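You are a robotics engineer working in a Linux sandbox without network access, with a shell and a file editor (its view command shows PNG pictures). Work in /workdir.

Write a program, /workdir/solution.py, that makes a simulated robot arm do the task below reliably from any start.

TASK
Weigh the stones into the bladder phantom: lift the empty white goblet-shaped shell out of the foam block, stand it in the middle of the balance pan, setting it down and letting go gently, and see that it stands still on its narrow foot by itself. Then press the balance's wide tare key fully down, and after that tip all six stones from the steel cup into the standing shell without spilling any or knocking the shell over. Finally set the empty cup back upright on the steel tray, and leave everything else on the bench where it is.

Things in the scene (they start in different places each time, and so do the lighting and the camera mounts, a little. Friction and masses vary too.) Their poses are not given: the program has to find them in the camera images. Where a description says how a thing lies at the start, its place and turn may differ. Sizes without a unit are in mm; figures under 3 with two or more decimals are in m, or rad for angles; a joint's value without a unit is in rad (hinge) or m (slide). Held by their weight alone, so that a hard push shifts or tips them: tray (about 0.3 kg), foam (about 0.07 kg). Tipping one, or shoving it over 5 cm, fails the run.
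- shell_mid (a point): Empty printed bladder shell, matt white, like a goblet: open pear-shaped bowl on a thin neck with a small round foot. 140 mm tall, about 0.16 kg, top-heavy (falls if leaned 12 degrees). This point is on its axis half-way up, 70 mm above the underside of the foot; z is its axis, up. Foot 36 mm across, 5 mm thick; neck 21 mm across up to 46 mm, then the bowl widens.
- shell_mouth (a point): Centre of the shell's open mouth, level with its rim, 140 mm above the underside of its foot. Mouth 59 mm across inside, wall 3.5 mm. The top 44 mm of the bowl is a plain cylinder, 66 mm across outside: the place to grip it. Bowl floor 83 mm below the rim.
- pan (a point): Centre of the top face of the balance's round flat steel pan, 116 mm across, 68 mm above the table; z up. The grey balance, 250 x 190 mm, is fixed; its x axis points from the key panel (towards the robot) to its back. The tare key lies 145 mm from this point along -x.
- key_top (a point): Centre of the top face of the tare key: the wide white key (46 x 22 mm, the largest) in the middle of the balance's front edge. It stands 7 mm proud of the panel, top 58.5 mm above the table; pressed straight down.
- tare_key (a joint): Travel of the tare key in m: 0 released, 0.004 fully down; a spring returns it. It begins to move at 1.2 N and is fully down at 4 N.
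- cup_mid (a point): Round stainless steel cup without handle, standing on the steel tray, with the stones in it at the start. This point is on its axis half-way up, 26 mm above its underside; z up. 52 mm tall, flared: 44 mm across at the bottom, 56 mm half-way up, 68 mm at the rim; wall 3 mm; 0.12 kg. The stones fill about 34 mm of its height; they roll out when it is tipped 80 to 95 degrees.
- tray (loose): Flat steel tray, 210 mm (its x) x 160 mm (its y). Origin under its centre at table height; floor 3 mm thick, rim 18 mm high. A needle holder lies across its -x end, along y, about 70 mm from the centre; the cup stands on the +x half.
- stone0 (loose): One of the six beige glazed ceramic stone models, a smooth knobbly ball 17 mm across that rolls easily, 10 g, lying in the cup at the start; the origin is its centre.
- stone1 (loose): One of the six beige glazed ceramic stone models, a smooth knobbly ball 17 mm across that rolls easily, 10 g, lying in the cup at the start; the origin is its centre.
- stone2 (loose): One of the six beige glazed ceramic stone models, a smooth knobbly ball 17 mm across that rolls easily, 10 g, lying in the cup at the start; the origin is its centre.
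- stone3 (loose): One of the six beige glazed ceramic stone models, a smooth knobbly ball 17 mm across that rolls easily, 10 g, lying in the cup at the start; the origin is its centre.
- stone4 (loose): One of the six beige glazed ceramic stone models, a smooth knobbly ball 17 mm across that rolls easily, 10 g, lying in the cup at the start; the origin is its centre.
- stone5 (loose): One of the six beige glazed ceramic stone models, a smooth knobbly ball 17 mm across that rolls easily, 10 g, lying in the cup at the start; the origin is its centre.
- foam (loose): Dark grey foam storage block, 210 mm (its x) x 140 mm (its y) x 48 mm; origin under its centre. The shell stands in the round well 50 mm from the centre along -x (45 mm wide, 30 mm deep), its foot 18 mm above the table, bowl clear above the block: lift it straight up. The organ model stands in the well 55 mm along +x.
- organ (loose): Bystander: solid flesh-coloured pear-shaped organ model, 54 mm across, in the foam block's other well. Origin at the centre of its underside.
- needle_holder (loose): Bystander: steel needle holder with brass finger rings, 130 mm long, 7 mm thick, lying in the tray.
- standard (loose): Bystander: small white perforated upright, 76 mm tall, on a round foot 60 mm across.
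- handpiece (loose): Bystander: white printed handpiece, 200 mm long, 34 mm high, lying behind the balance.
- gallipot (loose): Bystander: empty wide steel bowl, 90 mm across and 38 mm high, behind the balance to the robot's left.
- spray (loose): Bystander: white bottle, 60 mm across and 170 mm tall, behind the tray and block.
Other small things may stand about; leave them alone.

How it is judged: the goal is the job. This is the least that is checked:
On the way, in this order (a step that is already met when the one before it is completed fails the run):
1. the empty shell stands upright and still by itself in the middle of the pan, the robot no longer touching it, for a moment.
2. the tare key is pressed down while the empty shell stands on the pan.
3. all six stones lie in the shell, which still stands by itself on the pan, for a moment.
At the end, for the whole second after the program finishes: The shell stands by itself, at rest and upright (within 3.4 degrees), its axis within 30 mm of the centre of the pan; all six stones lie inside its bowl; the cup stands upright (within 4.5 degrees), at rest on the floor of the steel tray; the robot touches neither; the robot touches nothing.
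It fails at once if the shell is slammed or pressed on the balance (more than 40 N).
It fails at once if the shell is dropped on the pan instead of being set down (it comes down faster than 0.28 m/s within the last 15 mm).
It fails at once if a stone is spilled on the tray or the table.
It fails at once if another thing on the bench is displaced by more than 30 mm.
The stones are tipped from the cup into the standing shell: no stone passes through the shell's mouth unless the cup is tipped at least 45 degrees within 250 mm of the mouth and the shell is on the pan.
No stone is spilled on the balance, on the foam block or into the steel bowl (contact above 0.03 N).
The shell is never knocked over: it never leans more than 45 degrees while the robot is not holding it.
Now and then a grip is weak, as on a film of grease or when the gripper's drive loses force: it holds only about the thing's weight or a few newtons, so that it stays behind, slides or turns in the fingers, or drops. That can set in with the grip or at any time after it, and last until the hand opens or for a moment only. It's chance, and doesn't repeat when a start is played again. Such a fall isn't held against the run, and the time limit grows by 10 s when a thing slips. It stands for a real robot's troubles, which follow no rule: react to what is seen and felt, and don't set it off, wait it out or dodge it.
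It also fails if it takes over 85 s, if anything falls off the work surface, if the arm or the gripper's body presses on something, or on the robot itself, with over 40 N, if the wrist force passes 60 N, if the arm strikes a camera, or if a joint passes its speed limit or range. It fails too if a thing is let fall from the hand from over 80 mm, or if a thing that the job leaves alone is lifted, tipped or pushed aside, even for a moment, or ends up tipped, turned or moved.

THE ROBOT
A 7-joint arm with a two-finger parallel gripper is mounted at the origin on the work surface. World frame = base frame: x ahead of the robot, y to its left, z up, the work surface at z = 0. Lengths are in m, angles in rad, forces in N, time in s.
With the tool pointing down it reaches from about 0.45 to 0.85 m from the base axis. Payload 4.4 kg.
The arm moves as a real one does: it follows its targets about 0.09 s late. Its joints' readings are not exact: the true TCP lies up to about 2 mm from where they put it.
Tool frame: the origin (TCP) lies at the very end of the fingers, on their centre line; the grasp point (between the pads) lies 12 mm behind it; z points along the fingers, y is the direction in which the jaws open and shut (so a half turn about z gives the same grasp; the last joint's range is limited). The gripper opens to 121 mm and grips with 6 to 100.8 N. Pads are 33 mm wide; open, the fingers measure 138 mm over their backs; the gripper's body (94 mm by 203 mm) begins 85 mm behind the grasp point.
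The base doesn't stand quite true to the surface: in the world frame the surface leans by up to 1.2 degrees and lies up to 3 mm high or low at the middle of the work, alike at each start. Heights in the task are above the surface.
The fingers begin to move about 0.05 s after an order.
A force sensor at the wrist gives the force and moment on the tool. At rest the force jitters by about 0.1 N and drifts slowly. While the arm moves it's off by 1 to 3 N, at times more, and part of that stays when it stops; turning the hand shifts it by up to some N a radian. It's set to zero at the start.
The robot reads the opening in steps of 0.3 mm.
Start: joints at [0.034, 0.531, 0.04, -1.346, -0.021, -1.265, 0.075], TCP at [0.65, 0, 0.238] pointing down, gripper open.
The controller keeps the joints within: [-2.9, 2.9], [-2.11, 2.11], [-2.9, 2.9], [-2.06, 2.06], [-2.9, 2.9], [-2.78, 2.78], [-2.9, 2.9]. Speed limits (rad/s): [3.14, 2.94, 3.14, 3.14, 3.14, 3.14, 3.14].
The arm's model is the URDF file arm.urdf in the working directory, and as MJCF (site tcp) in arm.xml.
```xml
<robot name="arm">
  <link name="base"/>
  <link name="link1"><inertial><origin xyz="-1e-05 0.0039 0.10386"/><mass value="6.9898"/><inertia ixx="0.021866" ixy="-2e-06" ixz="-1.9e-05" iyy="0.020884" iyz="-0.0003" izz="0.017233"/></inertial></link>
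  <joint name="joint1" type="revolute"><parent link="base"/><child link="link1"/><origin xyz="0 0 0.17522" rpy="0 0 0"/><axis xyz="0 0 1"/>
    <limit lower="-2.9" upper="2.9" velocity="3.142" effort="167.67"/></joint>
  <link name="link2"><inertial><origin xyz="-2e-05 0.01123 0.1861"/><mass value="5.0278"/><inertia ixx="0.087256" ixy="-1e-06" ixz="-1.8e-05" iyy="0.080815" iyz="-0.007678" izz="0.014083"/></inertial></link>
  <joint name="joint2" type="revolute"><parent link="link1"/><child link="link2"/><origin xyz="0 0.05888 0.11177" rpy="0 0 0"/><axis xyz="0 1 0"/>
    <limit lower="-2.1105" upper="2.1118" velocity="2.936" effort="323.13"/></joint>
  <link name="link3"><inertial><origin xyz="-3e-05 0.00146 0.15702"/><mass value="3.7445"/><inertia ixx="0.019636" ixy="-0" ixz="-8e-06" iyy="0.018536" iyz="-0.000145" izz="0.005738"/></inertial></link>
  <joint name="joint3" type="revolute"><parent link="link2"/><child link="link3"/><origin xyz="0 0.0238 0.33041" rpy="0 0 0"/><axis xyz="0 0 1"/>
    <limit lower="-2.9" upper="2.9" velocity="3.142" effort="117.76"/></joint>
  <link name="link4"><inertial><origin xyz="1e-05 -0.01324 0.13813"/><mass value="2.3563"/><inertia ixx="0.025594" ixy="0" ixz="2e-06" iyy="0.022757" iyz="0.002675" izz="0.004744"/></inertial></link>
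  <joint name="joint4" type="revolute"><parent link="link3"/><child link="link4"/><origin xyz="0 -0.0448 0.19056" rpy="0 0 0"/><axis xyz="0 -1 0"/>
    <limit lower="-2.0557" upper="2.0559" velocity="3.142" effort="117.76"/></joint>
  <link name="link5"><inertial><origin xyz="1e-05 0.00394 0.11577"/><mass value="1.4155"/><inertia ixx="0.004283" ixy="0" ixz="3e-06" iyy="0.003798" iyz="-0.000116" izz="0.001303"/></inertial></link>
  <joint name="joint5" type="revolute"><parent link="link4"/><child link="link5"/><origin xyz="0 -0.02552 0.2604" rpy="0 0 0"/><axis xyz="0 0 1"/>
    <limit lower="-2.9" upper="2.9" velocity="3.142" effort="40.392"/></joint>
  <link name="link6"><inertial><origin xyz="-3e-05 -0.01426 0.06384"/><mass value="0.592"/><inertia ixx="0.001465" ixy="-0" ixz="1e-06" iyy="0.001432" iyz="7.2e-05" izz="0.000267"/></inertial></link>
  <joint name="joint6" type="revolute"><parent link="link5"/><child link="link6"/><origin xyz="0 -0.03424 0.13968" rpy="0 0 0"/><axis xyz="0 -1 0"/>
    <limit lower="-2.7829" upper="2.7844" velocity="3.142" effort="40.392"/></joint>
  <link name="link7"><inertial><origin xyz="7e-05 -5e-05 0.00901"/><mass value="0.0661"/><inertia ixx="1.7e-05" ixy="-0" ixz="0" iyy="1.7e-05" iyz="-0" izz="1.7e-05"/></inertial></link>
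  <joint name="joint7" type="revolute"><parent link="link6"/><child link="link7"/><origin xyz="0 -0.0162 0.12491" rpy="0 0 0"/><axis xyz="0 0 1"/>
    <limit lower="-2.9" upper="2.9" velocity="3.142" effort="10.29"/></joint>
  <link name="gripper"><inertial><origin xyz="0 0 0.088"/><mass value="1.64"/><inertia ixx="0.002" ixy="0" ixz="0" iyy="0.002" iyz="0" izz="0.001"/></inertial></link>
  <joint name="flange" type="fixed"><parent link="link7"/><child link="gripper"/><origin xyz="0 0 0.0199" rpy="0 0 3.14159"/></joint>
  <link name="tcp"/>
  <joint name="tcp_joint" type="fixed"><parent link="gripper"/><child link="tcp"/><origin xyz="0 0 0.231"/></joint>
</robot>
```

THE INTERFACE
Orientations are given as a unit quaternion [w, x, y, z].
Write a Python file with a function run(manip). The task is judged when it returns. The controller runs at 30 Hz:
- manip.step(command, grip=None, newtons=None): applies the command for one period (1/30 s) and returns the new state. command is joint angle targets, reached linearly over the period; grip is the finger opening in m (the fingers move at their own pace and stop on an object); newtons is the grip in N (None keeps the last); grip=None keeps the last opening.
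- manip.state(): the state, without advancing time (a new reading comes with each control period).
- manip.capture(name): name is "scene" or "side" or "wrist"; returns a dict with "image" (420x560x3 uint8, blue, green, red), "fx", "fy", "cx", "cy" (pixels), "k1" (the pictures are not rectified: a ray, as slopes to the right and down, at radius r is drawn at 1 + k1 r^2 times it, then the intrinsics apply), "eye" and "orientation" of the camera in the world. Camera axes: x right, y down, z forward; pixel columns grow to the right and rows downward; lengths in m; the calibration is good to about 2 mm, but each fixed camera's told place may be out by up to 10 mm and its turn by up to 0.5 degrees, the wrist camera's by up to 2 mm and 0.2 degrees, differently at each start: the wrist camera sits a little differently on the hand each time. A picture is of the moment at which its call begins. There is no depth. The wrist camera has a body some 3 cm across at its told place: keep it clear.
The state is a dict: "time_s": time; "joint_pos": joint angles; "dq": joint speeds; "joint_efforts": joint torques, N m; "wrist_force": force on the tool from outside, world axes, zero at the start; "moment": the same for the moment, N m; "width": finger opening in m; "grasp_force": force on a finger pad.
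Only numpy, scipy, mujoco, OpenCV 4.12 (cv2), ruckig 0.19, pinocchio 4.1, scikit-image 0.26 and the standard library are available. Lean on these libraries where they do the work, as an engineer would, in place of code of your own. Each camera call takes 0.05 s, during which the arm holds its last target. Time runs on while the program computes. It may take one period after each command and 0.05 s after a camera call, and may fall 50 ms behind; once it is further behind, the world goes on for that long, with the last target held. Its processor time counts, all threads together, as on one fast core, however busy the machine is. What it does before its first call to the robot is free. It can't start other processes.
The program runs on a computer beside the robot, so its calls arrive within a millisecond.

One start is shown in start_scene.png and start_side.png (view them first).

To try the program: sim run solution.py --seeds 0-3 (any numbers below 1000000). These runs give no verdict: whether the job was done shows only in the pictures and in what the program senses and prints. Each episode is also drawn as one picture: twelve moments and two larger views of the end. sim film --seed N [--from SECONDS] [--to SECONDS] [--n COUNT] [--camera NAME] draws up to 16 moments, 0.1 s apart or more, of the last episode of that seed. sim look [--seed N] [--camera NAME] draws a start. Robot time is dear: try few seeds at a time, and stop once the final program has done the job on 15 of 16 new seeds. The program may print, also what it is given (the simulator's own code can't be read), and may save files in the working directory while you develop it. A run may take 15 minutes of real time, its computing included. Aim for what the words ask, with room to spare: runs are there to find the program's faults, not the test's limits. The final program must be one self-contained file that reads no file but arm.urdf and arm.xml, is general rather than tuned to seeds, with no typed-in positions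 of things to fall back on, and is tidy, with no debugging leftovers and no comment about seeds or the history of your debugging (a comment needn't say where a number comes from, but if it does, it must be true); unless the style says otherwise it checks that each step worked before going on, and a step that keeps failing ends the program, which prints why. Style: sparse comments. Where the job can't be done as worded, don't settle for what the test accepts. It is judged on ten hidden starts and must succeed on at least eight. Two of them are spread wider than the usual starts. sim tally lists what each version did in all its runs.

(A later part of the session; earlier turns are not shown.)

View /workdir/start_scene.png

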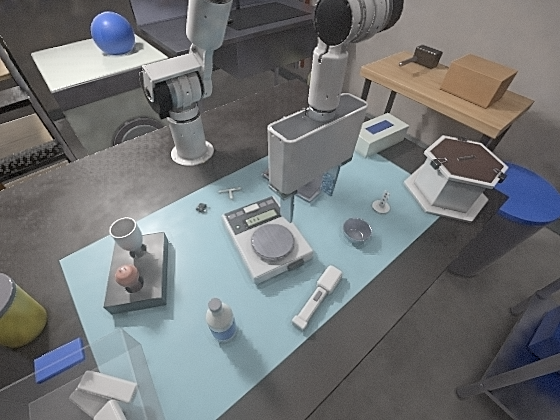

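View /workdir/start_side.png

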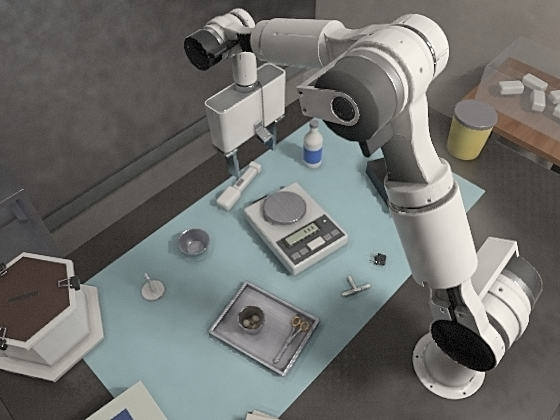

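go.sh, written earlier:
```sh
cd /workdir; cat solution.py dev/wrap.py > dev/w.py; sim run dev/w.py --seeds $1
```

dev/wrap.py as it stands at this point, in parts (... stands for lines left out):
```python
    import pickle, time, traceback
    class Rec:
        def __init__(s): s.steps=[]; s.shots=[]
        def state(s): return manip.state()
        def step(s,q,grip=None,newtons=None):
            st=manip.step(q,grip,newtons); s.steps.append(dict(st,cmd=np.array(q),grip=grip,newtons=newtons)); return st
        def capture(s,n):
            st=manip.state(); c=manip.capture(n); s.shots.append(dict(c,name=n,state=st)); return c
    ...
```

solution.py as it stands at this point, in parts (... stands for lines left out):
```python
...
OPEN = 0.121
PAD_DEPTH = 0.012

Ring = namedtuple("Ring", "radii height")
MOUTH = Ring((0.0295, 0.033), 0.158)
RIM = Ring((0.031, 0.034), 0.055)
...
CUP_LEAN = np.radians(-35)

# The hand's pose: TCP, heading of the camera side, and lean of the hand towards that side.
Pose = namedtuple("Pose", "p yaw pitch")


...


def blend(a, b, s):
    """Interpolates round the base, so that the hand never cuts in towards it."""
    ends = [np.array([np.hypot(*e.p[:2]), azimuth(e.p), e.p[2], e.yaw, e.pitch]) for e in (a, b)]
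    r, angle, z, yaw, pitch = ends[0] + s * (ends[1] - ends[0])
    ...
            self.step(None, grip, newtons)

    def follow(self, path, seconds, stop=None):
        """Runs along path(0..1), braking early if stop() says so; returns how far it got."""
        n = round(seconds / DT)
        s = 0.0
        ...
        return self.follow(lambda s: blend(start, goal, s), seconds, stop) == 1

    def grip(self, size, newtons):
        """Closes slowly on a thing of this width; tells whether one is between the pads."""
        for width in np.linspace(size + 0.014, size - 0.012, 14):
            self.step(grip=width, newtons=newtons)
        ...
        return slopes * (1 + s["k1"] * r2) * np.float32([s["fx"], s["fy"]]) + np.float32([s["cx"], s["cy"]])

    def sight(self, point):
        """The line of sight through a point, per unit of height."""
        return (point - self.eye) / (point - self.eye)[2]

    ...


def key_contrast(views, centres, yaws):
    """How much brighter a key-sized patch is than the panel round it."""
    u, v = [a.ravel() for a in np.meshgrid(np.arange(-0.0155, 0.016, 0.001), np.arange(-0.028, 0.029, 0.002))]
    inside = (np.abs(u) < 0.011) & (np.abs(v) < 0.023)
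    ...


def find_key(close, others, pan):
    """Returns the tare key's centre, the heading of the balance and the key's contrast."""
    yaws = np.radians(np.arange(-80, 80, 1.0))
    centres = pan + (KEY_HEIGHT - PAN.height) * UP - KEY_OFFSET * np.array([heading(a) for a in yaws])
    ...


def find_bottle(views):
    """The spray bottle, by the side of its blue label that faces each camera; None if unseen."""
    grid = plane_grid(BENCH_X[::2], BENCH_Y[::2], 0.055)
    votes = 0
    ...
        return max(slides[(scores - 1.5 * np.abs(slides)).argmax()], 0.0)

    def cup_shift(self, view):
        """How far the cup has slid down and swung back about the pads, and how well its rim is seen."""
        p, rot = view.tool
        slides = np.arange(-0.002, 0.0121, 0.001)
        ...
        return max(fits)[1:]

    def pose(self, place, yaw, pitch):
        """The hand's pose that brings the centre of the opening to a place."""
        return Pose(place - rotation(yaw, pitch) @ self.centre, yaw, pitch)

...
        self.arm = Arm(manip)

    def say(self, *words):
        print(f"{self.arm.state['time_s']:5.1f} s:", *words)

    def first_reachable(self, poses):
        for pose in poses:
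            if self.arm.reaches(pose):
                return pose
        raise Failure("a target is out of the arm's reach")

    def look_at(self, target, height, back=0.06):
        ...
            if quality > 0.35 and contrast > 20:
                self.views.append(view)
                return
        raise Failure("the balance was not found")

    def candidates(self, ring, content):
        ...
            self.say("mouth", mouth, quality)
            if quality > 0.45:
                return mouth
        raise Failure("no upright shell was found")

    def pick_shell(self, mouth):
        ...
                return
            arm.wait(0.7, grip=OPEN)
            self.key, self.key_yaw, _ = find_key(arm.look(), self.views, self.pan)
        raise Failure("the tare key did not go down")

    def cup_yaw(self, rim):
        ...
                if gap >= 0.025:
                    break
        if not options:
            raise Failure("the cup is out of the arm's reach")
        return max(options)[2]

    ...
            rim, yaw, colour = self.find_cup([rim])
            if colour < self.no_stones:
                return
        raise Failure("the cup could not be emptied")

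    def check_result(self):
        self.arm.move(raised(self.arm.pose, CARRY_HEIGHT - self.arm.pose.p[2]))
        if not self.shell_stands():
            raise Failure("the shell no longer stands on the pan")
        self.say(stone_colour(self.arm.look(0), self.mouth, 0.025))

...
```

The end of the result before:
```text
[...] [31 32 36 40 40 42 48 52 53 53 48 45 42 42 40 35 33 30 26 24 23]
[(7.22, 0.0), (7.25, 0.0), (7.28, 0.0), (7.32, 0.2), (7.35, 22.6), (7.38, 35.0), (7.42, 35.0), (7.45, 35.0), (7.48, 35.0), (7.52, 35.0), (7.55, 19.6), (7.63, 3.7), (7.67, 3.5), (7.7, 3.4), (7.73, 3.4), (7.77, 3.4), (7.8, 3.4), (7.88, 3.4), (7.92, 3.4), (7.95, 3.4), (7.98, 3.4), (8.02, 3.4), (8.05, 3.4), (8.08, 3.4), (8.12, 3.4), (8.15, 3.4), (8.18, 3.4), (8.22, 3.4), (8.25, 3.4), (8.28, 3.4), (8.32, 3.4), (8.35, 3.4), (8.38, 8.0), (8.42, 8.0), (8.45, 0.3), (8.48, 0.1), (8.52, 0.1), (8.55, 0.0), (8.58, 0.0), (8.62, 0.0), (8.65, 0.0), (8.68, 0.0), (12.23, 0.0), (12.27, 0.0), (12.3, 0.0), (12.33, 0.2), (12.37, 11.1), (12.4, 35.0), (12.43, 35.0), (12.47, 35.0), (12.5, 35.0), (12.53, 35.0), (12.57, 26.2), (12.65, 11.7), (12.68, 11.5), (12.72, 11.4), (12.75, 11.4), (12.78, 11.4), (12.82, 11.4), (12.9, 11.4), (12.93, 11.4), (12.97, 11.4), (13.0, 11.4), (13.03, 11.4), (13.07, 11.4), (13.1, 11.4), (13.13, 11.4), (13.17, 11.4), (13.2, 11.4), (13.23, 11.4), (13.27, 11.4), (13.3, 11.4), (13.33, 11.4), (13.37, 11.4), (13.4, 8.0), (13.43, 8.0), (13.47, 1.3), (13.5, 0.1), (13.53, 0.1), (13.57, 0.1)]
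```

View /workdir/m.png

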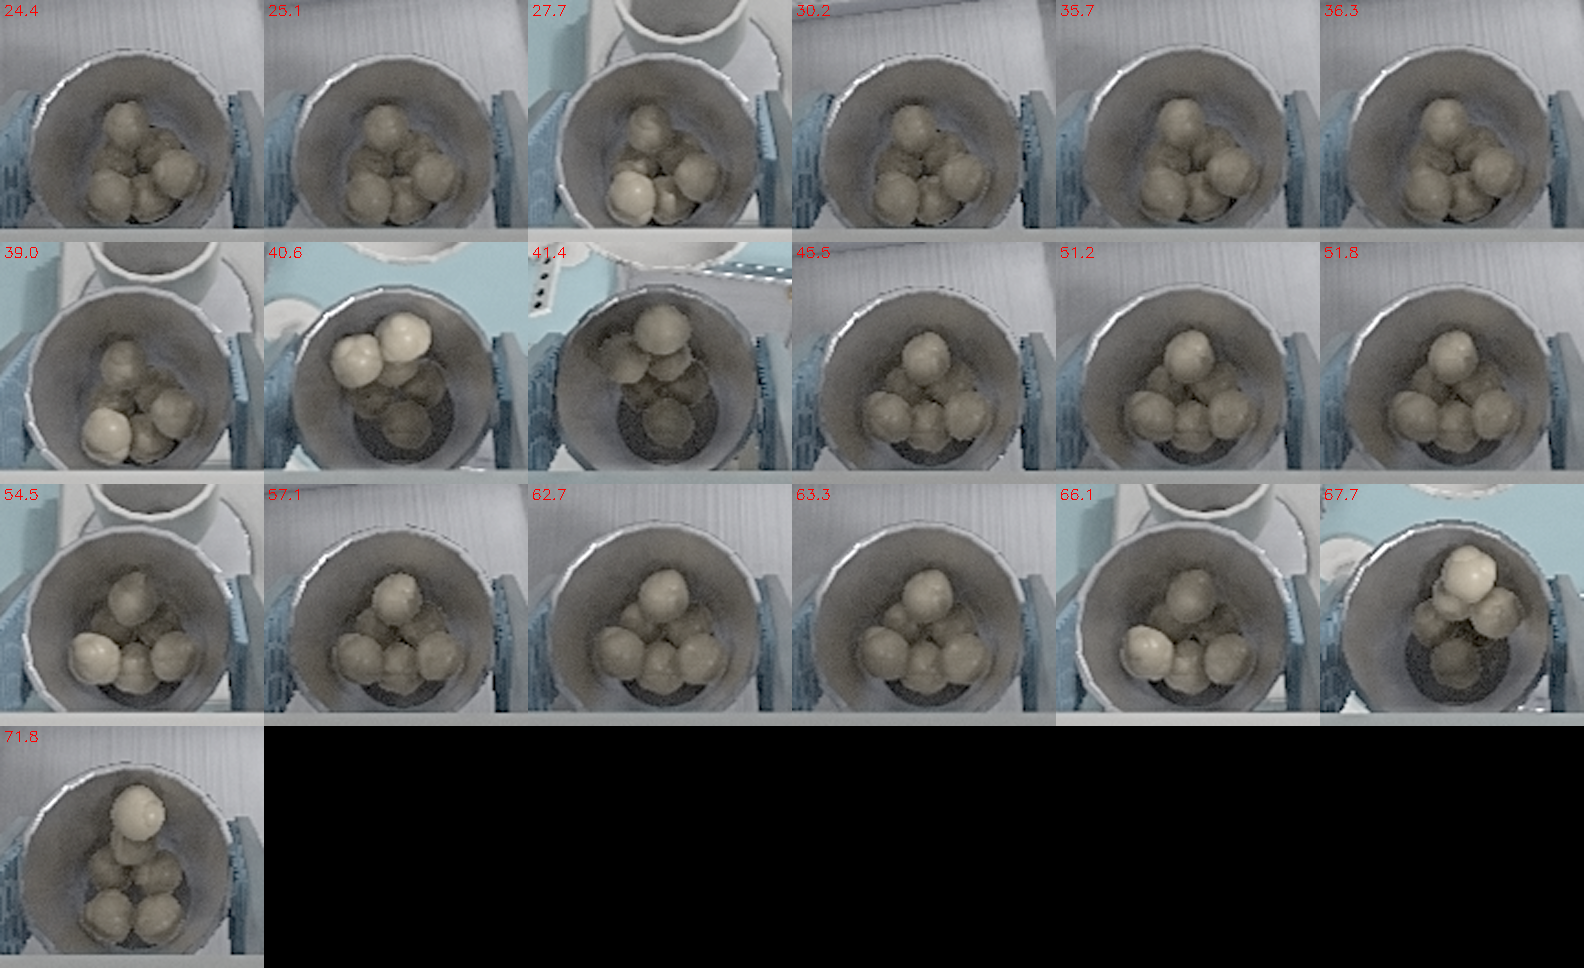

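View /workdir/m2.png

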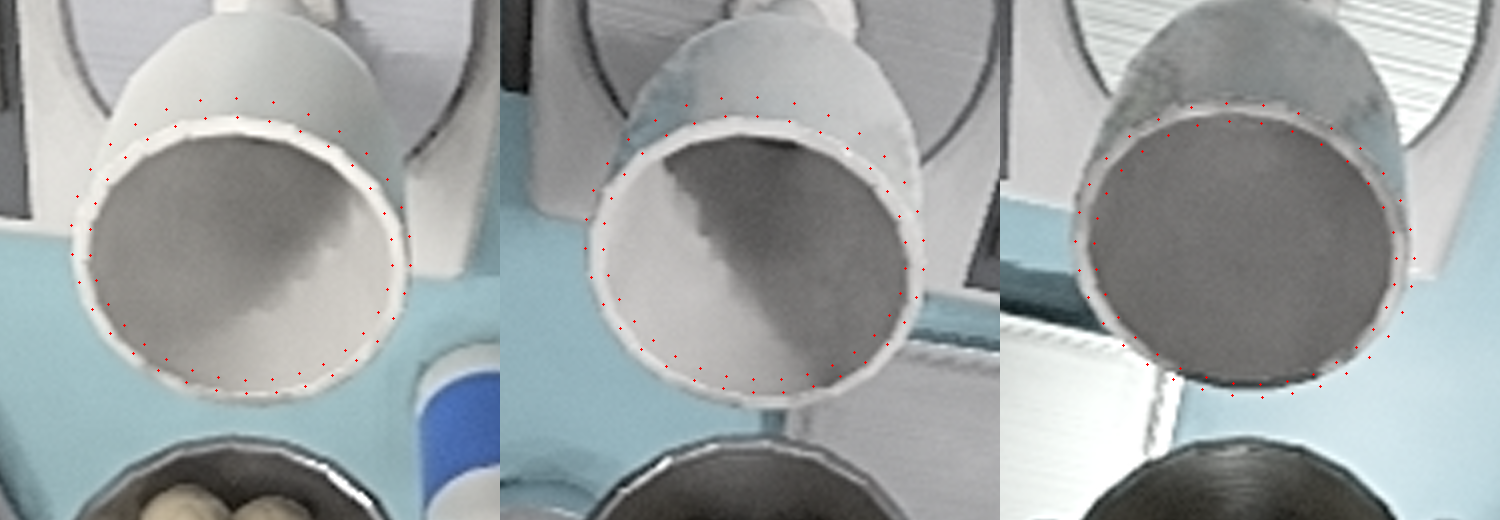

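```bash
cd /workdir; cat > solution.py <<'E'
"""Stand the shell on the balance, tare it, pour the stones in and put the cup back."""
from collections import namedtuple

import cv2
import mujoco
import numpy as np
from scipy.spatial.transform import Rotation

DT = 1 / 30
UP = np.array([0.0, 0.0, 1.0])
OPEN = 0.121
PAD_DEPTH = 0.012
CARRY_HEIGHT = 0.26
CUP_LEAN = np.radians(-35)
ATTEMPTS = 6

# Circles to look for: their edge radii, and their height above the bench at the start.
Ring = namedtuple("Ring", "radii height")
MOUTH = Ring((0.0295, 0.033), 0.158)
RIM = Ring((0.031, 0.034), 0.055)
FLOOR = Ring((0.0195,), 0.006)
PAN = Ring((0.058,), 0.068)
SHELL_HEIGHT = 0.140
FOAM_HEIGHT = 0.048
KEY_OFFSET = 0.145
KEY_HEIGHT = 0.0585

CELL = 0.0025
BENCH_X = np.arange(0.2, 0.95, CELL)
BENCH_Y = np.arange(-0.6, 0.6, CELL)

# The hand: TCP, heading of its camera side, and its lean from the vertical towards that side.
Pose = namedtuple("Pose", "p yaw pitch")


class Failure(Exception):
    pass


def rotation(yaw, pitch):
    cy, sy, cp, sp = np.cos(yaw), np.sin(yaw), np.cos(pitch), np.sin(pitch)
    return np.array([[cy * cp, sy, -cy * sp], [sy * cp, -cy, -sy * sp], [-sp, 0, -cp]])


def heading(yaw):
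    return np.array([np.cos(yaw), np.sin(yaw), 0.0])


def azimuth(p):
    return np.arctan2(p[1], p[0])


def apart(a, b):
    return np.linalg.norm((a - b)[:2])


def raised(pose, dz):
    return pose._replace(p=pose.p + dz * UP)


def ease(t):
    return t ** 3 * (10 - 15 * t + 6 * t * t)


def blend(a, b, s):
    """Interpolates round the base, so that the hand never cuts in towards it."""
    ends = [np.array([np.hypot(*e.p[:2]), azimuth(e.p), e.p[2], e.yaw, e.pitch]) for e in (a, b)]
    r, angle, z, yaw, pitch = ends[0] + s * (ends[1] - ends[0])
    return Pose(r * heading(angle) + z * UP, yaw, pitch)


class Arm:
    def __init__(self, manip):
        self.model = mujoco.MjModel.from_xml_path("arm.xml")
        self.data = mujoco.MjData(self.model)
        self.limit = self.model.jnt_range[:, 1] - 0.025
        self.manip = manip
        self.state = manip.state()
        self.q = np.array(self.state["joint_pos"])
        self.home = self.q.copy()
        self.pose = Pose(self.fk(self.q)[0], 0.0, 0.0)
        self.squeeze = 0.0
        self.faltered = False

    def fk(self, q):
        self.data.qpos[:] = q
        mujoco.mj_kinematics(self.model, self.data)
        return self.data.site_xpos[0].copy(), self.data.site_xmat[0].reshape(3, 3).copy()

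    def ik(self, pose, q, iterations=4):
        free = [0, 1, 3, 4, 5, 6]
        goal, q, jac = rotation(pose.yaw, pose.pitch), q.copy(), np.zeros((6, 7))
        for _ in range(iterations):
            p, rot = self.fk(q)
            mujoco.mj_comPos(self.model, self.data)
            mujoco.mj_jacSite(self.model, self.data, jac[:3], jac[3:], 0)
            error = np.r_[pose.p - p, Rotation.from_matrix(goal @ rot.T).as_rotvec()]
            j = jac[:, free]
            dq = j.T @ np.linalg.solve(j @ j.T + 1e-5 * np.eye(6), error)
            q[free] += dq / max(1.0, np.abs(dq).max() / 0.3)
            q = np.clip(q, -self.limit, self.limit)
        return q

    def reaches(self, pose):
        q = self.ik(pose, self.home, 20)
        return (np.linalg.norm(self.fk(q)[0] - pose.p) < 5e-4
                and np.all(np.abs(q) < self.limit - 0.02) and q[3] < -0.45)

    def first_reachable(self, poses):
        for pose in poses:
            if self.reaches(pose):
                return pose
        raise Failure("a target is out of the arm's reach")

    def step(self, pose=None, grip=None, newtons=None):
        if pose is not None:
            self.q = self.q + np.clip(self.ik(pose, self.q) - self.q, -2.4 * DT, 2.4 * DT)
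            self.pose = pose
        self.state = self.manip.step(self.q, grip, newtons)
        self.faltered |= self.state["grasp_force"] < 0.6 * self.squeeze

    def wait(self, seconds, grip=None):
        for _ in range(round(seconds / DT)):
            self.step(None, grip)

    def follow(self, path, seconds, stop=None):
        """Runs along path(0..1), braking early if stop() says so; returns how far it got."""
        n = round(seconds / DT)
        s = 0.0
        for i in range(1, n + 1):
            rate, s = ease(i / n) - s, ease(i / n)
            self.step(path(s))
            if stop and i < n and stop():
                for share in (0.7, 0.4, 0.15):
                    s = min(1.0, s + share * rate)
                    self.step(path(s))
                break
        return s

    def move(self, goal, speed=0.3, stop=None):
        start = self.pose
        turn = max(abs(goal.yaw - start.yaw), abs(goal.pitch - start.pitch))
        seconds = 0.35 + max(np.linalg.norm(goal.p - start.p) / speed, turn / (3.2 * speed))
        return self.follow(lambda s: blend(start, goal, s), seconds, stop) == 1

    def rise(self, height=CARRY_HEIGHT, speed=0.3, stop=None):
        gap = height - self.pose.p[2]
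        return gap < 0.005 or self.move(raised(self.pose, gap), speed, stop)

    def descend(self, goal):
        """Brings the open hand down round a thing; backs off if it meets something."""
        start = self.pose
        self.move(goal, 0.12, self.loaded)
        if self.lift_force(0.1) < 5 and np.linalg.norm(self.pose.p - goal.p) < 0.002:
            return True
        self.move(start, 0.15)
        return False

    def grip(self, size, newtons):
        """Closes slowly on a thing of this width; tells whether one is between the pads."""
        for width in np.linspace(size + 0.014, size - 0.012, 14):
            self.step(grip=width, newtons=newtons)
        self.wait(0.15, grip=0)
        self.squeeze, self.faltered = newtons, False
        return abs(self.state["width"] - size) < 0.009

    def release(self, opening):
        self.squeeze = 0.0
        for width in self.state["width"] + np.linspace(0, 0.008, 12):
            self.step(grip=width, newtons=8)
        self.wait(0.25, grip=opening)

    def weak(self):
        return self.faltered

    def empty(self):
        return self.state["width"] < 0.045

    def loaded(self):
        return self.state["wrist_force"][2] > 6.5

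    def lift_force(self, seconds):
        samples = []
        for _ in range(round(seconds / DT)):
            self.step()
            samples.append(self.state["wrist_force"][2])
        return np.mean(samples)

    def sink(self, lowest, speed, newtons):
        """Creeps down until the upward force passes a level; tells whether it did."""
        while self.pose.p[2] > lowest:
            self.step(raised(self.pose, -speed * DT))
            if self.state["wrist_force"][2] > newtons:
                return True
        return False

    def set_down(self, rest, clearance):
        """Lowers the held thing until it is felt to be supported, at most a little past its rest pose."""
        if self.pose.p[2] > rest.p[2] + clearance:
            self.move(raised(rest, clearance), 0.12, self.loaded)
        self.wait(0.1)
        hanging = self.lift_force(0.1)
        if hanging > 4:
            return
        while self.sink(rest.p[2] - 0.01, 0.011, hanging + 2.2):
            self.wait(0.07)
            if self.lift_force(0.1) > hanging + 1.2:
                return

    def look(self, settle=0.2):
        self.wait(settle)
        return View(self.manip.capture("wrist"), self.fk(self.state["joint_pos"]), self.state["width"])


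class View:
    def __init__(self, shot, tool=None, width=None):
        self.shot = shot
        self.image = shot["image"]
        self.eye = np.asarray(shot["eye"])
        self.rot = Rotation.from_quat(shot["orientation"], scalar_first=True).as_matrix()
        self.tool = tool
        self.grey = cv2.cvtColor(self.image, cv2.COLOR_BGR2GRAY).astype(np.float32)
        smooth = cv2.GaussianBlur(self.grey, (0, 0), 0.7)
        self.gradient = np.dstack([cv2.Sobel(smooth, -1, 1, 0), cv2.Sobel(smooth, -1, 0, 1)]) / 8
        self.clear = np.ones(self.grey.shape, np.float32)
        if tool is not None:
            self.mask_hand(width)

    def mask_hand(self, width):
        self.clear[280:] = 0
        section = ((-0.001, 0.001), (0.008, 0.001), (-0.001, -0.1), (0.02, -0.1))
        for side in (-1, 1):
            finger = np.array([[x, side * (width / 2 + y), z] for x in (-0.018, 0.018) for y, z in section])
            pixels = self.project(self.tool[0] + finger @ self.tool[1].T)
            cv2.fillConvexPoly(self.clear, cv2.convexHull(pixels.astype(np.int32)), 0)

    def project(self, points):
        s = self.shot
        local = ((points - self.eye) @ self.rot).astype(np.float32)
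        slopes = local[..., :2] / np.maximum(local[..., 2:], 1e-3)
        r2 = np.minimum(slopes[..., :1] ** 2 + slopes[..., 1:] ** 2, 2.5)
        return slopes * (1 + s["k1"] * r2) * np.float32([s["fx"], s["fy"]]) + np.float32([s["cx"], s["cy"]])

    def sight(self, point):
        """The line of sight through a point, per unit of height."""
        return (point - self.eye) / (point - self.eye)[2]

    def sees(self, point):
        return sample(self.clear, self.project(point + 0.025 * circle(UP)[None])).min() > 0.5


def sample(layer, pixels):
    return cv2.remap(layer, pixels.astype(np.float32), None, cv2.INTER_LINEAR)


def plane_grid(xs, ys, z):
    return np.stack(np.broadcast_arrays(xs[:, None], ys[None, :], z), axis=-1)


def circle(normal, count=64):
    a = np.cross(normal, [0.3, 1.0, 0.1])
    a /= np.linalg.norm(a)
    t = np.linspace(0, 2 * np.pi, count, endpoint=False)[:, None]
    return np.cos(t) * a + np.sin(t) * np.cross(normal, a)


def warmth(b, g, r):
    return (np.minimum(g, r) - b) / (g + 15)


def is_beige(b, g, r):
    return (warmth(b, g, r) > 0.07) & (r < 1.2 * g)


def is_white(b, g, r):
    return (np.minimum(b, r) > 0.87 * np.maximum(b, r)) & (g > 70)


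def is_blue(b, g, r):
    return (b > 1.3 * g) & (b > 1.6 * r) & (b > 45)


def colour_mask(view, pixels, test):
    return test(*np.moveaxis(sample(view.image, pixels).astype(np.float32), -1, 0)).astype(np.float32)


def stone_colour(view, centre, normal=UP):
    """Warmth of the warmest stone-sized patch in an opening: beige scores well above steel or white."""
    pixels = view.project(centre + np.sqrt(np.linspace(0.02, 1, 14))[:, None, None] * 0.025 * circle(normal))
    colours = sample(cv2.GaussianBlur(view.image.astype(np.float32), (0, 0), 3), pixels)
    return np.percentile(warmth(*np.moveaxis(colours, -1, 0)), 97)


def ring_map(views, ring, grid, content):
    """How well the views agree, at each grid point, on a level circle with the given colour inside."""
    radius = np.mean(ring.radii) / CELL
    half = int(radius) + 3
    i, j = np.mgrid[-half:half + 1, -half:half + 1]
    band = np.exp(-0.5 * ((np.hypot(i, j) - radius) / 0.8) ** 2)
    band /= band.sum()
    angle = 2 * np.arctan2(i, j)
    total, weight = 0, 0.5
    for view in views:
        pixels = view.project(grid)
        clear = cv2.erode(sample(view.clear, pixels), None)
        flat = sample(view.grey, pixels)
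        gx, gy = cv2.Sobel(flat, -1, 1, 0) / 8, cv2.Sobel(flat, -1, 0, 1) / 8
        scale = clear / (gx * gx + gy * gy + 16)
        score = (cv2.filter2D((gx * gx - gy * gy) * scale, -1, band * np.cos(angle))
                 + cv2.filter2D(2 * gx * gy * scale, -1, band * np.sin(angle)))
        if content:
            share = cv2.blur(colour_mask(view, pixels, content), (int(1.6 * radius),) * 2)
            score *= 0.4 + 0.6 * np.minimum(share / 0.2, 1)
        slack = 5 if view.tool else 13  # the fixed cameras are less well calibrated
        total = total + cv2.dilate(score, np.ones((slack, slack), np.uint8))
        weight = weight + cv2.blur(clear, (2 * half, 2 * half))
    return cv2.GaussianBlur(total / weight, (0, 0), 1.5)


def ring_candidates(views, ring, heights, content=None, count=3):
    found = []
    for height in heights:
        grid = plane_grid(BENCH_X, BENCH_Y, height)
        score = ring_map(views, ring, grid, content)
        for _ in range(count):
            _, best, _, (col, row) = cv2.minMaxLoc(score)
            found.append((best, grid[row, col]))
            cv2.circle(score, (col, row), int(1.5 * ring.radii[-1] / CELL), 0, -1)
    return [place for _, place in sorted(found, key=lambda item: -item[0])[:count]]


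def ring_scores(views, ring, centres, normal, spokes=None):
    """Mean edge strength (0..1) across the circle's outline, for each of the centres."""
    spokes = circle(normal) if spokes is None else spokes
    along = np.cross(normal, spokes)
    total, weight = 0, 0
    for view in views:
        outline = centres.mean(axis=0) + ring.radii[-1] * spokes
        tangent = view.project(outline + 0.002 * along) - view.project(outline)
        across = tangent[:, ::-1] * [1, -1] / (np.linalg.norm(tangent, axis=1, keepdims=True) + 1e-9)
        for radius in ring.radii:
            pixels = view.project(centres[:, None] + radius * spokes)
            clear, gradient = sample(view.clear, pixels), sample(view.gradient, pixels)
            edge = np.abs(gradient[..., 0] * across[:, 0] + gradient[..., 1] * across[:, 1])
            total = total + (clear * edge / (edge + 8)).sum(axis=1)
            weight = weight + clear.sum(axis=1)
    return total / np.maximum(weight, 0.3 * len(spokes) * len(ring.radii))


def fit_ring(views, ring, centre, spans):
    """Coarse-to-fine search for a level circle's centre, within plus or minus each of the span vectors."""
    offsets = np.stack(np.meshgrid(*[np.linspace(-1, 1, 17)] * len(spans)), -1).reshape(-1, len(spans))
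    for scale in (1, 0.25, 0.06):
        centres = centre + scale * offsets @ np.array(spans)
        scores = ring_scores(views, ring, centres, UP)
        centre = centres[scores.argmax()]
    return centre, scores.max()


def locate_ring(close, others, ring, guess, reach=0.016):
    """The close view gives the line of sight, the other views (if any) the height along it."""
    level = np.eye(3)[:2]
    centre, quality = fit_ring([close], ring, guess, reach * level)
    if others:
        centre, _ = fit_ring([close] + others, ring, centre, [0.008 * close.sight(centre)])
        centre, quality = fit_ring([close], ring, centre, 0.002 * level)
    return centre, quality


def key_contrast(views, centres, yaws):
    """How much brighter a key-sized patch is than the panel round it."""
    u, v = [a.ravel() for a in np.meshgrid(np.arange(-0.0155, 0.016, 0.001), np.arange(-0.028, 0.029, 0.002))]
    inside = (np.abs(u) < 0.011) & (np.abs(v) < 0.023)
    template = inside / inside.sum() - ~inside / (~inside).sum()
    c, s = np.cos(yaws).reshape(-1, 1), np.sin(yaws).reshape(-1, 1)
    points = centres[:, None] + np.stack([c * u - s * v, s * u + c * v, 0 * c * u], -1)
    return sum(sample(view.grey, view.project(points)) @ template for view in views)


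def find_key(close, others, pan):
    """Returns the tare key's centre, the heading of the balance and the key's contrast."""
    yaws = np.radians(np.arange(-80, 80, 1.0))
    centres = pan + (KEY_HEIGHT - PAN.height) * UP - KEY_OFFSET * np.array([heading(a) for a in yaws])
    best = key_contrast([close], centres, yaws).argmax()
    yaw, shifts = yaws[best], np.arange(-0.005, 0.0051, 0.001)
    centres = centres[best] + plane_grid(shifts, shifts, 0.0).reshape(-1, 3)
    scores = key_contrast([close], centres, yaw)
    key = centres[scores.argmax()]
    others = [view for view in others if view.sees(key)]
    if others:
        centres = key + np.arange(-0.012, 0.0121, 0.0005)[:, None] * close.sight(key)
        key = centres[key_contrast([close] + others, centres, yaw).argmax()]
    return key, yaw, scores.max()


def find_bottle(views):
    """The spray bottle, by the side of its blue label that faces each camera; None if unseen."""
    grid = plane_grid(BENCH_X[::2], BENCH_Y[::2], 0.055)
    votes = 0
    for view in views:
        towards = (view.eye - grid) * [1, 1, 0]
        label = grid + 0.03 * towards / (np.linalg.norm(towards, axis=-1, keepdims=True) + 1e-6)
        votes = votes + cv2.GaussianBlur(colour_mask(view, view.project(label), is_blue), (0, 0), 3)
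    votes *= (grid[..., 0] > 0.55) & (np.abs(grid[..., 1]) < 0.48)
    _, best, _, (col, row) = cv2.minMaxLoc(votes)
    return grid[row, col] if best > 1 else None


class Hold:
    """A vessel just gripped upright: the centre and axis of its opening, in the tool frame."""

    def __init__(self, view, ring, centre):
        p, rot = view.tool
        self.axis = rot.T @ UP
        expected = rot.T @ (centre - p) * [1, 0, 1]
        seen, _ = fit_ring([view], ring, p + rot @ expected, 0.004 * rot.T[:2])
        self.centre = rot.T @ (seen - p)

    def pose(self, place, yaw, pitch):
        """The hand's pose that brings the centre of the opening to a place."""
        return Pose(place - rotation(yaw, pitch) @ self.centre, yaw, pitch)

    def shell_slide(self, view):
        p, rot = view.tool
        slides = np.arange(-0.002, 0.04, 0.0005)
        centres = p + (self.centre - slides[:, None] * self.axis) @ rot.T
        scores = ring_scores([view], MOUTH, centres, rot @ self.axis) - 1.5 * np.abs(slides)
        return max(slides[scores.argmax()], 0.0)

    def cup_shift(self, view):
        """How far the cup has slid down and swung back about the pads, and how well its rim is seen."""
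        p, rot = view.tool
        slides = np.arange(-0.002, 0.0121, 0.001)
        fits = []
        for swing in np.radians(np.arange(-12, 76, 3)):
            axis = rot @ Rotation.from_rotvec([0, swing, 0]).apply(self.axis)
            rims = p + (self.centre - (slides[:, None] + 0.004) * self.axis) @ rot.T + 0.004 * axis
            rim = ring_scores([view], RIM, rims, axis)
            best = (rim - 8 * np.abs(slides)).argmax()
            # Stones hide the front of the floor, so only its rear edge counts.
            spokes = circle(axis)
            rear = spokes[spokes @ np.cross(axis, rot[:, 1]) < 0]
            floor = ring_scores([view], FLOOR, rims[best:best + 1] - (RIM.height - FLOOR.height) * axis, axis, rear)
            fits.append((rim[best] - 8 * abs(slides[best]), floor[0], max(slides[best], 0.0), swing))
        self.fits = np.array(fits)
        fits = self.fits
        best = (fits[:, 0] + fits[:, 1] - 0.15 * np.abs(fits[:, 3])).argmax()
        return fits[best, 2], fits[best, 3], fits[best, 0]


class Job:
    def __init__(self, manip):
        self.manip = manip
        self.arm = Arm(manip)

    def say(self, *words):
        print(f"{self.arm.state['time_s']:5.1f} s:", *words)

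    def look_at(self, target, height, back=0.06):
        yaw = azimuth(target)
        pose = self.arm.first_reachable(Pose(target + height * UP - back * heading(yaw), yaw, pitch)
                                        for pitch in np.radians(np.arange(0, 40, 4)))
        self.arm.move(pose, 0.35)
        return self.arm.look()

    def survey(self):
        arm = self.arm
        arm.step(grip=OPEN)
        arm.rise(0.235)
        self.views = []
        for y in (0.14, -0.14):
            arm.move(Pose(np.array([0.53, y, 0.38]), 0.0, np.radians(10)), 0.35)
            self.views.append(arm.look())
        self.overview = self.views + [View(self.manip.capture(name)) for name in ("scene", "side")]
        self.bottle = find_bottle(self.overview)

    def candidates(self, ring, heights, content):
        return ring_candidates(self.overview, ring, np.array(heights) + self.pan[2] - PAN.height, content)

    def measure_balance(self):
        for guess in ring_candidates(self.overview, PAN, [PAN.height]):
            view = self.look_at(guess, 0.19, 0.11)
            pan, quality = locate_ring(view, [], PAN, guess)
            self.key, self.key_yaw, contrast = find_key(view, self.views, pan)
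            self.pan = pan + (self.key[2] + PAN.height - KEY_HEIGHT - pan[2]) * view.sight(pan)
            self.say("pan", self.pan, quality, "key", self.key, self.key_yaw, contrast)  #D
            if quality > 0.35 and contrast > 20:
                self.views.append(view)
                return
        raise Failure("the balance was not found")

    def find_shell(self, guesses, others):
        """The mouth of the shell, if it stands upright and still at one of the guesses."""
        for guess in guesses:
            self.arm.rise(guess[2] + 0.04)
            view = self.look_at(guess, max(0.05, 0.225 - guess[2]))
            mouth, quality = locate_ring(view, others, MOUTH, guess)
            self.say("mouth", mouth, quality)  #D
            if quality > 0.42:
                for _ in range(5):
                    before, (mouth, quality) = mouth, locate_ring(self.arm.look(0.25), [], MOUTH, mouth, 0.008)
                    if quality > 0.42 and apart(before, mouth) < 0.001:
                        return mouth
        return None

    def pick_shell(self, mouth):
        """Lifts the shell above everything near it; puts it back and returns None if the grip does not hold."""
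        arm = self.arm
        yaw = azimuth(mouth)
        grasp = arm.first_reachable(Pose(mouth - 0.028 * UP + PAD_DEPTH * rotation(yaw, pitch)[:, 2], yaw, pitch)
                                    for pitch in np.radians(np.arange(0, 33, 4)))
        arm.step(grip=0.1)
        arm.move(raised(grasp, 0.06))
        if not arm.descend(grasp):
            return None
        if arm.grip(2 * MOUTH.radii[1], 35):
            hold = Hold(arm.look(0), MOUTH, mouth)
            arm.move(raised(grasp, 0.018), 0.1, arm.weak)
            if not arm.weak() and hold.shell_slide(arm.look(0.05)) < 0.006:
                arm.rise(grasp.p[2] + max(0.285 - mouth[2], 0.03), 0.2, arm.weak)
                if not arm.weak():
                    return hold
            self.say("the grip on the shell is weak; putting it back")
            if not arm.empty():
                arm.set_down(grasp, hold.shell_slide(arm.look(0)) + 0.006)
        arm.release(0.1)
        arm.rise(max(grasp.p[2] + 0.06, arm.pose.p[2] + 0.04), 0.2)
        return None

    def place_shell(self, hold):
        arm = self.arm
        stand = hold.pose(self.pan + SHELL_HEIGHT * UP, azimuth(self.pan), arm.pose.pitch)
        arm.move(raised(stand, 0.075), 0.3)
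        if arm.empty():
            self.say("the shell has slipped out of the hand")
            return
        slide = hold.shell_slide(arm.look(0))
        arm.set_down(stand, slide + 0.013)
        if not arm.weak():
            felt = np.clip(arm.pose.p[2] - stand.p[2] - slide, -0.005, 0.005) * UP
            self.pan, self.key = self.pan + felt, self.key + felt
            self.say("felt", felt[2], slide, arm.state["wrist_force"][2])  #D
        arm.release(0.11)
        arm.move(raised(arm.pose, 0.07), 0.18)

    def stand_shell(self):
        mouth = self.find_shell(self.candidates(MOUTH, [MOUTH.height], is_white), self.views)
        for _ in range(ATTEMPTS):
            if mouth is None:
                self.survey()
                heights = [MOUTH.height] + [SHELL_HEIGHT + base for base in (0, FOAM_HEIGHT, PAN.height)]
                mouth = self.find_shell(self.candidates(MOUTH, heights, is_white), self.views)
            if mouth is None:
                raise Failure("no upright shell was found")
            hold = self.pick_shell(mouth)
            if hold:
                self.place_shell(hold)
                mouth = self.pan + SHELL_HEIGHT * UP
            mouth = self.find_shell([mouth], [])
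            if mouth is not None and apart(mouth, self.pan) < 0.012:
                self.mouth = mouth
                self.say("the shell stands on the pan")
                return
        raise Failure("the shell could not be stood on the pan")

    def tare(self):
        arm = self.arm
        for _ in range(3):
            target = self.key - 0.002 * heading(self.key_yaw)
            lowest = arm.first_reachable(Pose(target - 0.012 * UP, self.key_yaw, pitch)
                                         for pitch in np.radians(np.arange(0, 13, 2)))
            arm.step(grip=0, newtons=30)
            arm.move(raised(lowest, 0.2))
            arm.move(raised(lowest, 0.023), 0.25)
            arm.wait(0.15)
            free = arm.lift_force(0.2)
            arm.sink(lowest.p[2], 0.012, free + 0.9)
            top = arm.pose.p[2]
            arm.sink(lowest.p[2], 0.007, free + 7)
            arm.wait(0.1)
            load, travel = arm.lift_force(0.3) - free, top - arm.pose.p[2]
            self.say("key", top - target[2], load, travel)  #D
            arm.rise()
            if load > 6 and travel > 0.002:
                self.say("the tare key went fully down")
                return
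            arm.wait(0.7, grip=OPEN)
            self.key, self.key_yaw, _ = find_key(arm.look(), self.views, self.pan)
        raise Failure("the tare key did not go down")

    def cup_yaw(self, rim):
        """Leans the hand as far towards the base as the elbow allows, and clear of the bottle."""
        side = np.sign(rim[1] - self.pan[1])
        options = []
        for inward in np.radians(np.arange(48, -60, -6)):
            yaw = azimuth(rim) - side * (np.pi / 2 - inward)
            if self.arm.reaches(Pose(rim - 0.025 * UP, yaw, CUP_LEAN)):
                gap = np.inf
                if self.bottle is not None:
                    x, y, _ = rotation(yaw, 0).T @ (self.bottle - rim)
                    gap = np.hypot(max(abs(x + 0.05) - 0.1, 0), max(abs(y) - 0.102, 0)) - 0.03
                if gap > 0.025:
                    return yaw
                options.append((gap, yaw))
        if not options:
            raise Failure("the cup is out of the arm's reach")
        return max(options)[1]

    def find_cup(self, guesses, others):
        """The rim of the cup and the colour of what is in it, if it stands at one of the guesses."""
        arm = self.arm
        arm.step(grip=OPEN)
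        for guess in guesses:
            yaw = self.cup_yaw(guess)
            vantage = arm.first_reachable(Pose(guess + 0.09 * UP - 0.04 * heading(yaw), yaw, pitch)
                                          for pitch in np.radians([-20, -15, -10, -5, 0, -25, -30, -35]))
            if apart(arm.pose.p, vantage.p) > 0.08:
                arm.rise()
                arm.move(raised(vantage, CARRY_HEIGHT - vantage.p[2]), 0.4)
            arm.move(vantage)
            view = arm.look()
            rim, quality = locate_ring(view, others, RIM, guess)
            self.say("rim", rim, quality, yaw, stone_colour(view, rim))  #D
            if quality > 0.38:
                return rim, stone_colour(view, rim)
        return None, None

    def cup_firm(self, hold, view):
        slide, swing, quality = hold.cup_shift(view)
        self.say("cup", slide, round(np.degrees(swing)), quality)  #D
        return slide < 0.005 and swing < np.radians(20) and quality > 0.3 and not self.arm.weak()

    def pick_cup(self, rim):
        """Lifts the cup just off the tray; puts it back and returns None if the grip does not hold."""
        arm = self.arm
        yaw = self.cup_yaw(rim)
        grasp = Pose(rim - 0.009 * UP + PAD_DEPTH * rotation(yaw, CUP_LEAN)[:, 2], yaw, CUP_LEAN)
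        arm.step(grip=0.095)
        arm.move(raised(grasp, 0.045))
        if not arm.descend(grasp):
            return None
        if arm.grip(2 * RIM.radii[1], 95):
            hold = Hold(arm.look(0), RIM, rim)
            arm.move(raised(grasp, 0.012), 0.1, arm.weak)
            if self.cup_firm(hold, arm.look(0.1)):
                return hold
            self.say("the grip on the cup is weak; putting it back")
            arm.set_down(raised(grasp, 0.008), 0.004)
        arm.release(0.095)
        arm.move(raised(grasp, 0.06), 0.2)
        return None

    def tip_cup(self, hold, no_stones):
        """Pours about the cup's lip, held over the near side of the mouth; tells whether the grip held."""
        arm = self.arm
        way = azimuth(self.mouth) - np.sign(arm.pose.p[1] - self.pan[1]) * np.pi / 2
        lip = RIM.radii[1] * rotation(0, CUP_LEAN).T @ heading(0)

        def tipped(degrees):
            pitch = CUP_LEAN + np.radians(degrees)
            rise = np.interp(degrees, [0, 60, 76], [0.065, 0.030, 0.018])
            back = 0.0195 + 0.04 * max(0.0, 1 - degrees / 55) ** 2
            return hold.pose(self.mouth + rise * UP - back * heading(way) - rotation(way, pitch) @ lip, way, pitch)

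        def turn(start, end, seconds, stop=arm.weak):
            drift = arm.pose.p - tipped(start).p

            def path(s):
                pose = tipped(start + (end - start) * s)
                return pose._replace(p=pose.p + (1 - s) * drift)

            return start + (end - start) * arm.follow(path, seconds, stop)

        if not (arm.rise(CARRY_HEIGHT, 0.27, arm.weak) and arm.move(tipped(0), 0.33, arm.weak)):
            return False
        tilt, firm = 0, False
        for end, seconds, settle in ((60, 1.7, 0.15), (76, 0.8, 0), (107, 2.6, 0.3), (122, 1.0, 0.3)):
            tilt = turn(tilt, end, seconds)
            view = None if arm.weak() else arm.look(settle)
            firm = view is not None and self.cup_firm(hold, view)
            if not firm:
                break
            p, rot = view.tool
            if end == 60:
                mouth, quality = fit_ring([view], MOUTH, self.mouth, [0.008 * UP, 0.005 * rot[:, 1]])
                self.say("mouth", mouth - self.mouth, quality)  #D
                if quality < 0.3:
                    self.say("the shell's mouth is not clearly seen under the cup")
                else:
                    self.mouth = mouth
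            elif end > 90 and stone_colour(view, p + rot @ hold.centre, rot @ hold.axis) < no_stones:
                break
        turn(tilt, 0, 0.6 + tilt / 75, None)
        return firm

    def place_cup(self, hold, place):
        arm = self.arm
        yaw = self.cup_yaw(place)
        rest = hold.pose(place, yaw, CUP_LEAN)
        if apart(arm.pose.p, rest.p) > 0.02:
            arm.rise(CARRY_HEIGHT - 0.02)
            arm.move(raised(rest, CARRY_HEIGHT - rest.p[2]), 0.33)
        if arm.empty():
            self.say("the cup has slipped out of the hand")
            return
        arm.move(raised(rest, 0.03), 0.3)
        slide, swing, quality = hold.cup_shift(arm.look(0))
        self.say("cup", slide, round(np.degrees(swing)), quality)  #D
        righted = hold.pose(place, yaw, min(CUP_LEAN + swing, 0))
        if swing > np.radians(10) and arm.reaches(righted):
            rest = righted
        arm.set_down(raised(rest, 0.004), slide + 0.006)
        self.say("down", arm.pose.p[2] - rest.p[2], arm.state["wrist_force"][2])  #D
        arm.release(0.095)
        arm.move(raised(rest, 0.06), 0.2)

    def pour(self):
        rim, colour = self.find_cup(self.candidates(RIM, [RIM.height], is_beige), self.views)
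        if rim is None:
            raise Failure("the cup was not found")
        place, no_stones = rim, colour - 0.06
        for _ in range(ATTEMPTS):
            hold = self.pick_cup(rim)
            if hold:
                if colour > no_stones and not self.tip_cup(hold, no_stones):
                    self.say("the grip on the cup is weak; putting it back")
                self.place_cup(hold, place)
            rim, colour = self.find_cup([place if hold else rim], [])
            if rim is None:
                self.survey()
                rim, colour = self.find_cup(self.candidates(RIM, [RIM.height], None)[:1], self.views)
            if rim is None:
                raise Failure("the cup no longer stands upright")
            if colour < no_stones and apart(rim, place) < 0.025:
                self.say("the cup stands empty on the tray")
                return no_stones
        raise Failure("the cup could not be emptied")

    def check_shell(self, no_stones):
        self.arm.rise()
        mouth = self.find_shell([self.mouth], [])
        if mouth is None or apart(mouth, self.pan) > 0.03:
            raise Failure("the shell no longer stands on the pan")
        self.say(stone_colour(self.arm.look(0), mouth), no_stones)  #D
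        if stone_colour(self.arm.look(0), mouth) < no_stones - 0.02:
            raise Failure("no stones are seen in the shell")
        self.say("done: the shell stands on the pan with the stones in it")


def run(manip):
    np.set_printoptions(precision=4, suppress=True)  #D
    cv2.setNumThreads(1)
    job = Job(manip)
    try:
        job.survey()
        job.measure_balance()
        job.stand_shell()
        job.tare()
        job.check_shell(job.pour())
    except Failure as reason:
        job.say("stopped:", reason)
E
python - <<'E'
s=open('dev/wrap.py').read()
s=s.replace("            st=manip.step(q,grip,newtons);","            st=s.inject(q,grip,newtons);")
s=s.replace("        def state(s)","""        grips=0;t0=None;nw=None;on=False
        def inject(s,q,grip,newtons):
            t=manip.state()['time_s']
            if newtons is not None:
                if newtons>32 and s.nw!=newtons: s.grips+=1;s.t0=t
                if newtons<10: s.t0=None
                s.nw=newtons
            act=[f for f in FAULTS if s.t0 and f[0]==s.grips and f[1]<t-s.t0<f[2]]
            if act: newtons=6
            elif s.on: newtons=s.nw
            s.on=bool(act)
            st=manip.step(q,grip,newtons)
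            if act: s.tl=t;s.hide=act[0][3]
            if getattr(s,'hide',0) and t-s.tl<.25 and s.t0 and st['width']>.045: st=dict(st,grasp_force=s.nw)
            return st
        def state(s)""")
open('dev/wrap.py','w').write(s)
E
sed -i 's/cat solution.py dev\/wrap.py > dev\/w.py;/cat solution.py dev\/wrap.py > dev\/w.py; echo "FAULTS=${2:-[]}" >> dev\/w.py;/' dev/go.sh
sh dev/go.sh 14 "[(2,3.0,99,1)]" | cut -c1-130;  sh dev/go.sh 15 "[(1,2.2,99,0),(2,7.0,99,0)]" | cut -c1-130
```

```text
seed 14: ran (60.41 s, 0.19 s of it while the program computed)
  peaks (): {'wrist_N': 15.62, 'joint_speed': 0.76}
  printed:
      3.9 s: pan [ 0.6289 -0.0072  0.0625] 0.6543 key [ 0.4862 -0.0317  0.053 ] 0.1745 99.5940
      5.6 s: mouth [ 0.4222 -0.3351  0.1522] 0.7923
     13.9 s: felt 0.0001 0.0 10.5014
     16.4 s: mouth [ 0.6289 -0.0082  0.2027] 0.7343
     16.7 s: the shell stands on the pan
     20.5 s: key 0.0018 15.3633 0.0039
     21.6 s: the tare key went fully down
     23.9 s: rim [0.5084 0.2103 0.0498] 0.5989 -0.9665 0.1069
     26.6 s: cup 0.001 3 0.6338
     30.6 s: cup 0.0 27 0.6201
     32.1 s: the grip on the cup is weak; putting it back
     34.0 s: cup 0.0 9 0.6263
     35.6 s: down 0.0026 4.6462
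     37.7 s: rim [0.5117 0.2076 0.0498] 0.6254 -0.9692 0.1070
     40.5 s: cup 0.0 0 0.6476
     44.5 s: cup 0.0 -3 0.6673
     44.5 s: mouth [-0.0007  0.      0.0011] 0.5872
     45.3 s: cup 0.0 -3 0.5537
     48.3 s: cup 0.0 6 0.5411
     52.3 s: cup 0.0 3 0.6244
     54.2 s: down -0.0010 10.7139
     56.4 s: rim [0.5096 0.2109 0.0498] 0.5953 -0.9692 -0.0218
     56.4 s: the cup stands empty on the tray
     58.6 s: mouth [ 0.6291 -0.008   0.2038] 0.7339
     59.0 s: 0.0892 0.0469
     59.0 s: done: the shell stands on the pan with the stones in it
    log 58641
seed 14 drawn, picture: /workdir/pics/film_24_14.png
1 run
seed 15: ran (64.68 s, 0.19 s of it while the program computed)
  peaks (): {'wrist_N': 15.41, 'joint_speed': 0.67}
  printed:
      4.0 s: pan [0.6209 0.0209 0.0635] 0.7460 key [0.4797 0.0553 0.054 ] -0.2443 95.9901
      5.6 s: mouth [ 0.4532 -0.3075  0.1521] 0.8081
     16.4 s: mouth [0.6219 0.0195 0.2035] 0.6913
     16.8 s: the shell stands on the pan
     20.6 s: key 0.0014 14.9914 0.0037
     21.7 s: the tare key went fully down
     24.0 s: rim [0.4585 0.3943 0.0576] 0.5827 -0.4361 0.1015
     26.7 s: cup 0.001 3 0.5973
     31.1 s: cup 0.002 0 0.5783
     31.1 s: mouth [ 0.0016  0.     -0.0042] 0.5859
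     32.0 s: cup 0.0 0 0.5873
     34.3 s: the grip on the cup is weak; putting it back
     36.7 s: cup 0.0 12 0.4503
     39.0 s: down -0.0006 7.2134
     41.1 s: rim [0.4604 0.395  0.0576] 0.5735 -0.4416 0.0950
     43.9 s: cup 0.0 0 0.6088
     48.3 s: cup 0.0 -3 0.5534
     48.3 s: mouth [-0.0038 -0.0001 -0.0059] 0.0898
     48.3 s: the shell's mouth is not clearly seen under the cup
     49.2 s: cup 0.0 -3 0.5675
     52.1 s: cup 0.002 9 0.4416
     56.6 s: cup 0.0 0 0.5503
     58.6 s: down -0.0021 9.1925
     60.8 s: rim [0.4607 0.3945 0.0576] 0.5578 -0.4416 -0.0098
     60.8 s: the cup stands empty on the tray
     63.3 s: mouth [0.616  0.0215 0.1993] 0.2794
     63.3 s: stopped: the shell no longer stands on the pan
    log 98894
    WEAK 315 [(9.82, 5.9, 64.9), (9.86, 6.0, 64.9), (9.89, 6.0, 64.9)] (38.99, 6.0, 67.6)
seed 15 drawn, picture: /workdir/pics/film_25_15.png
1 run
```

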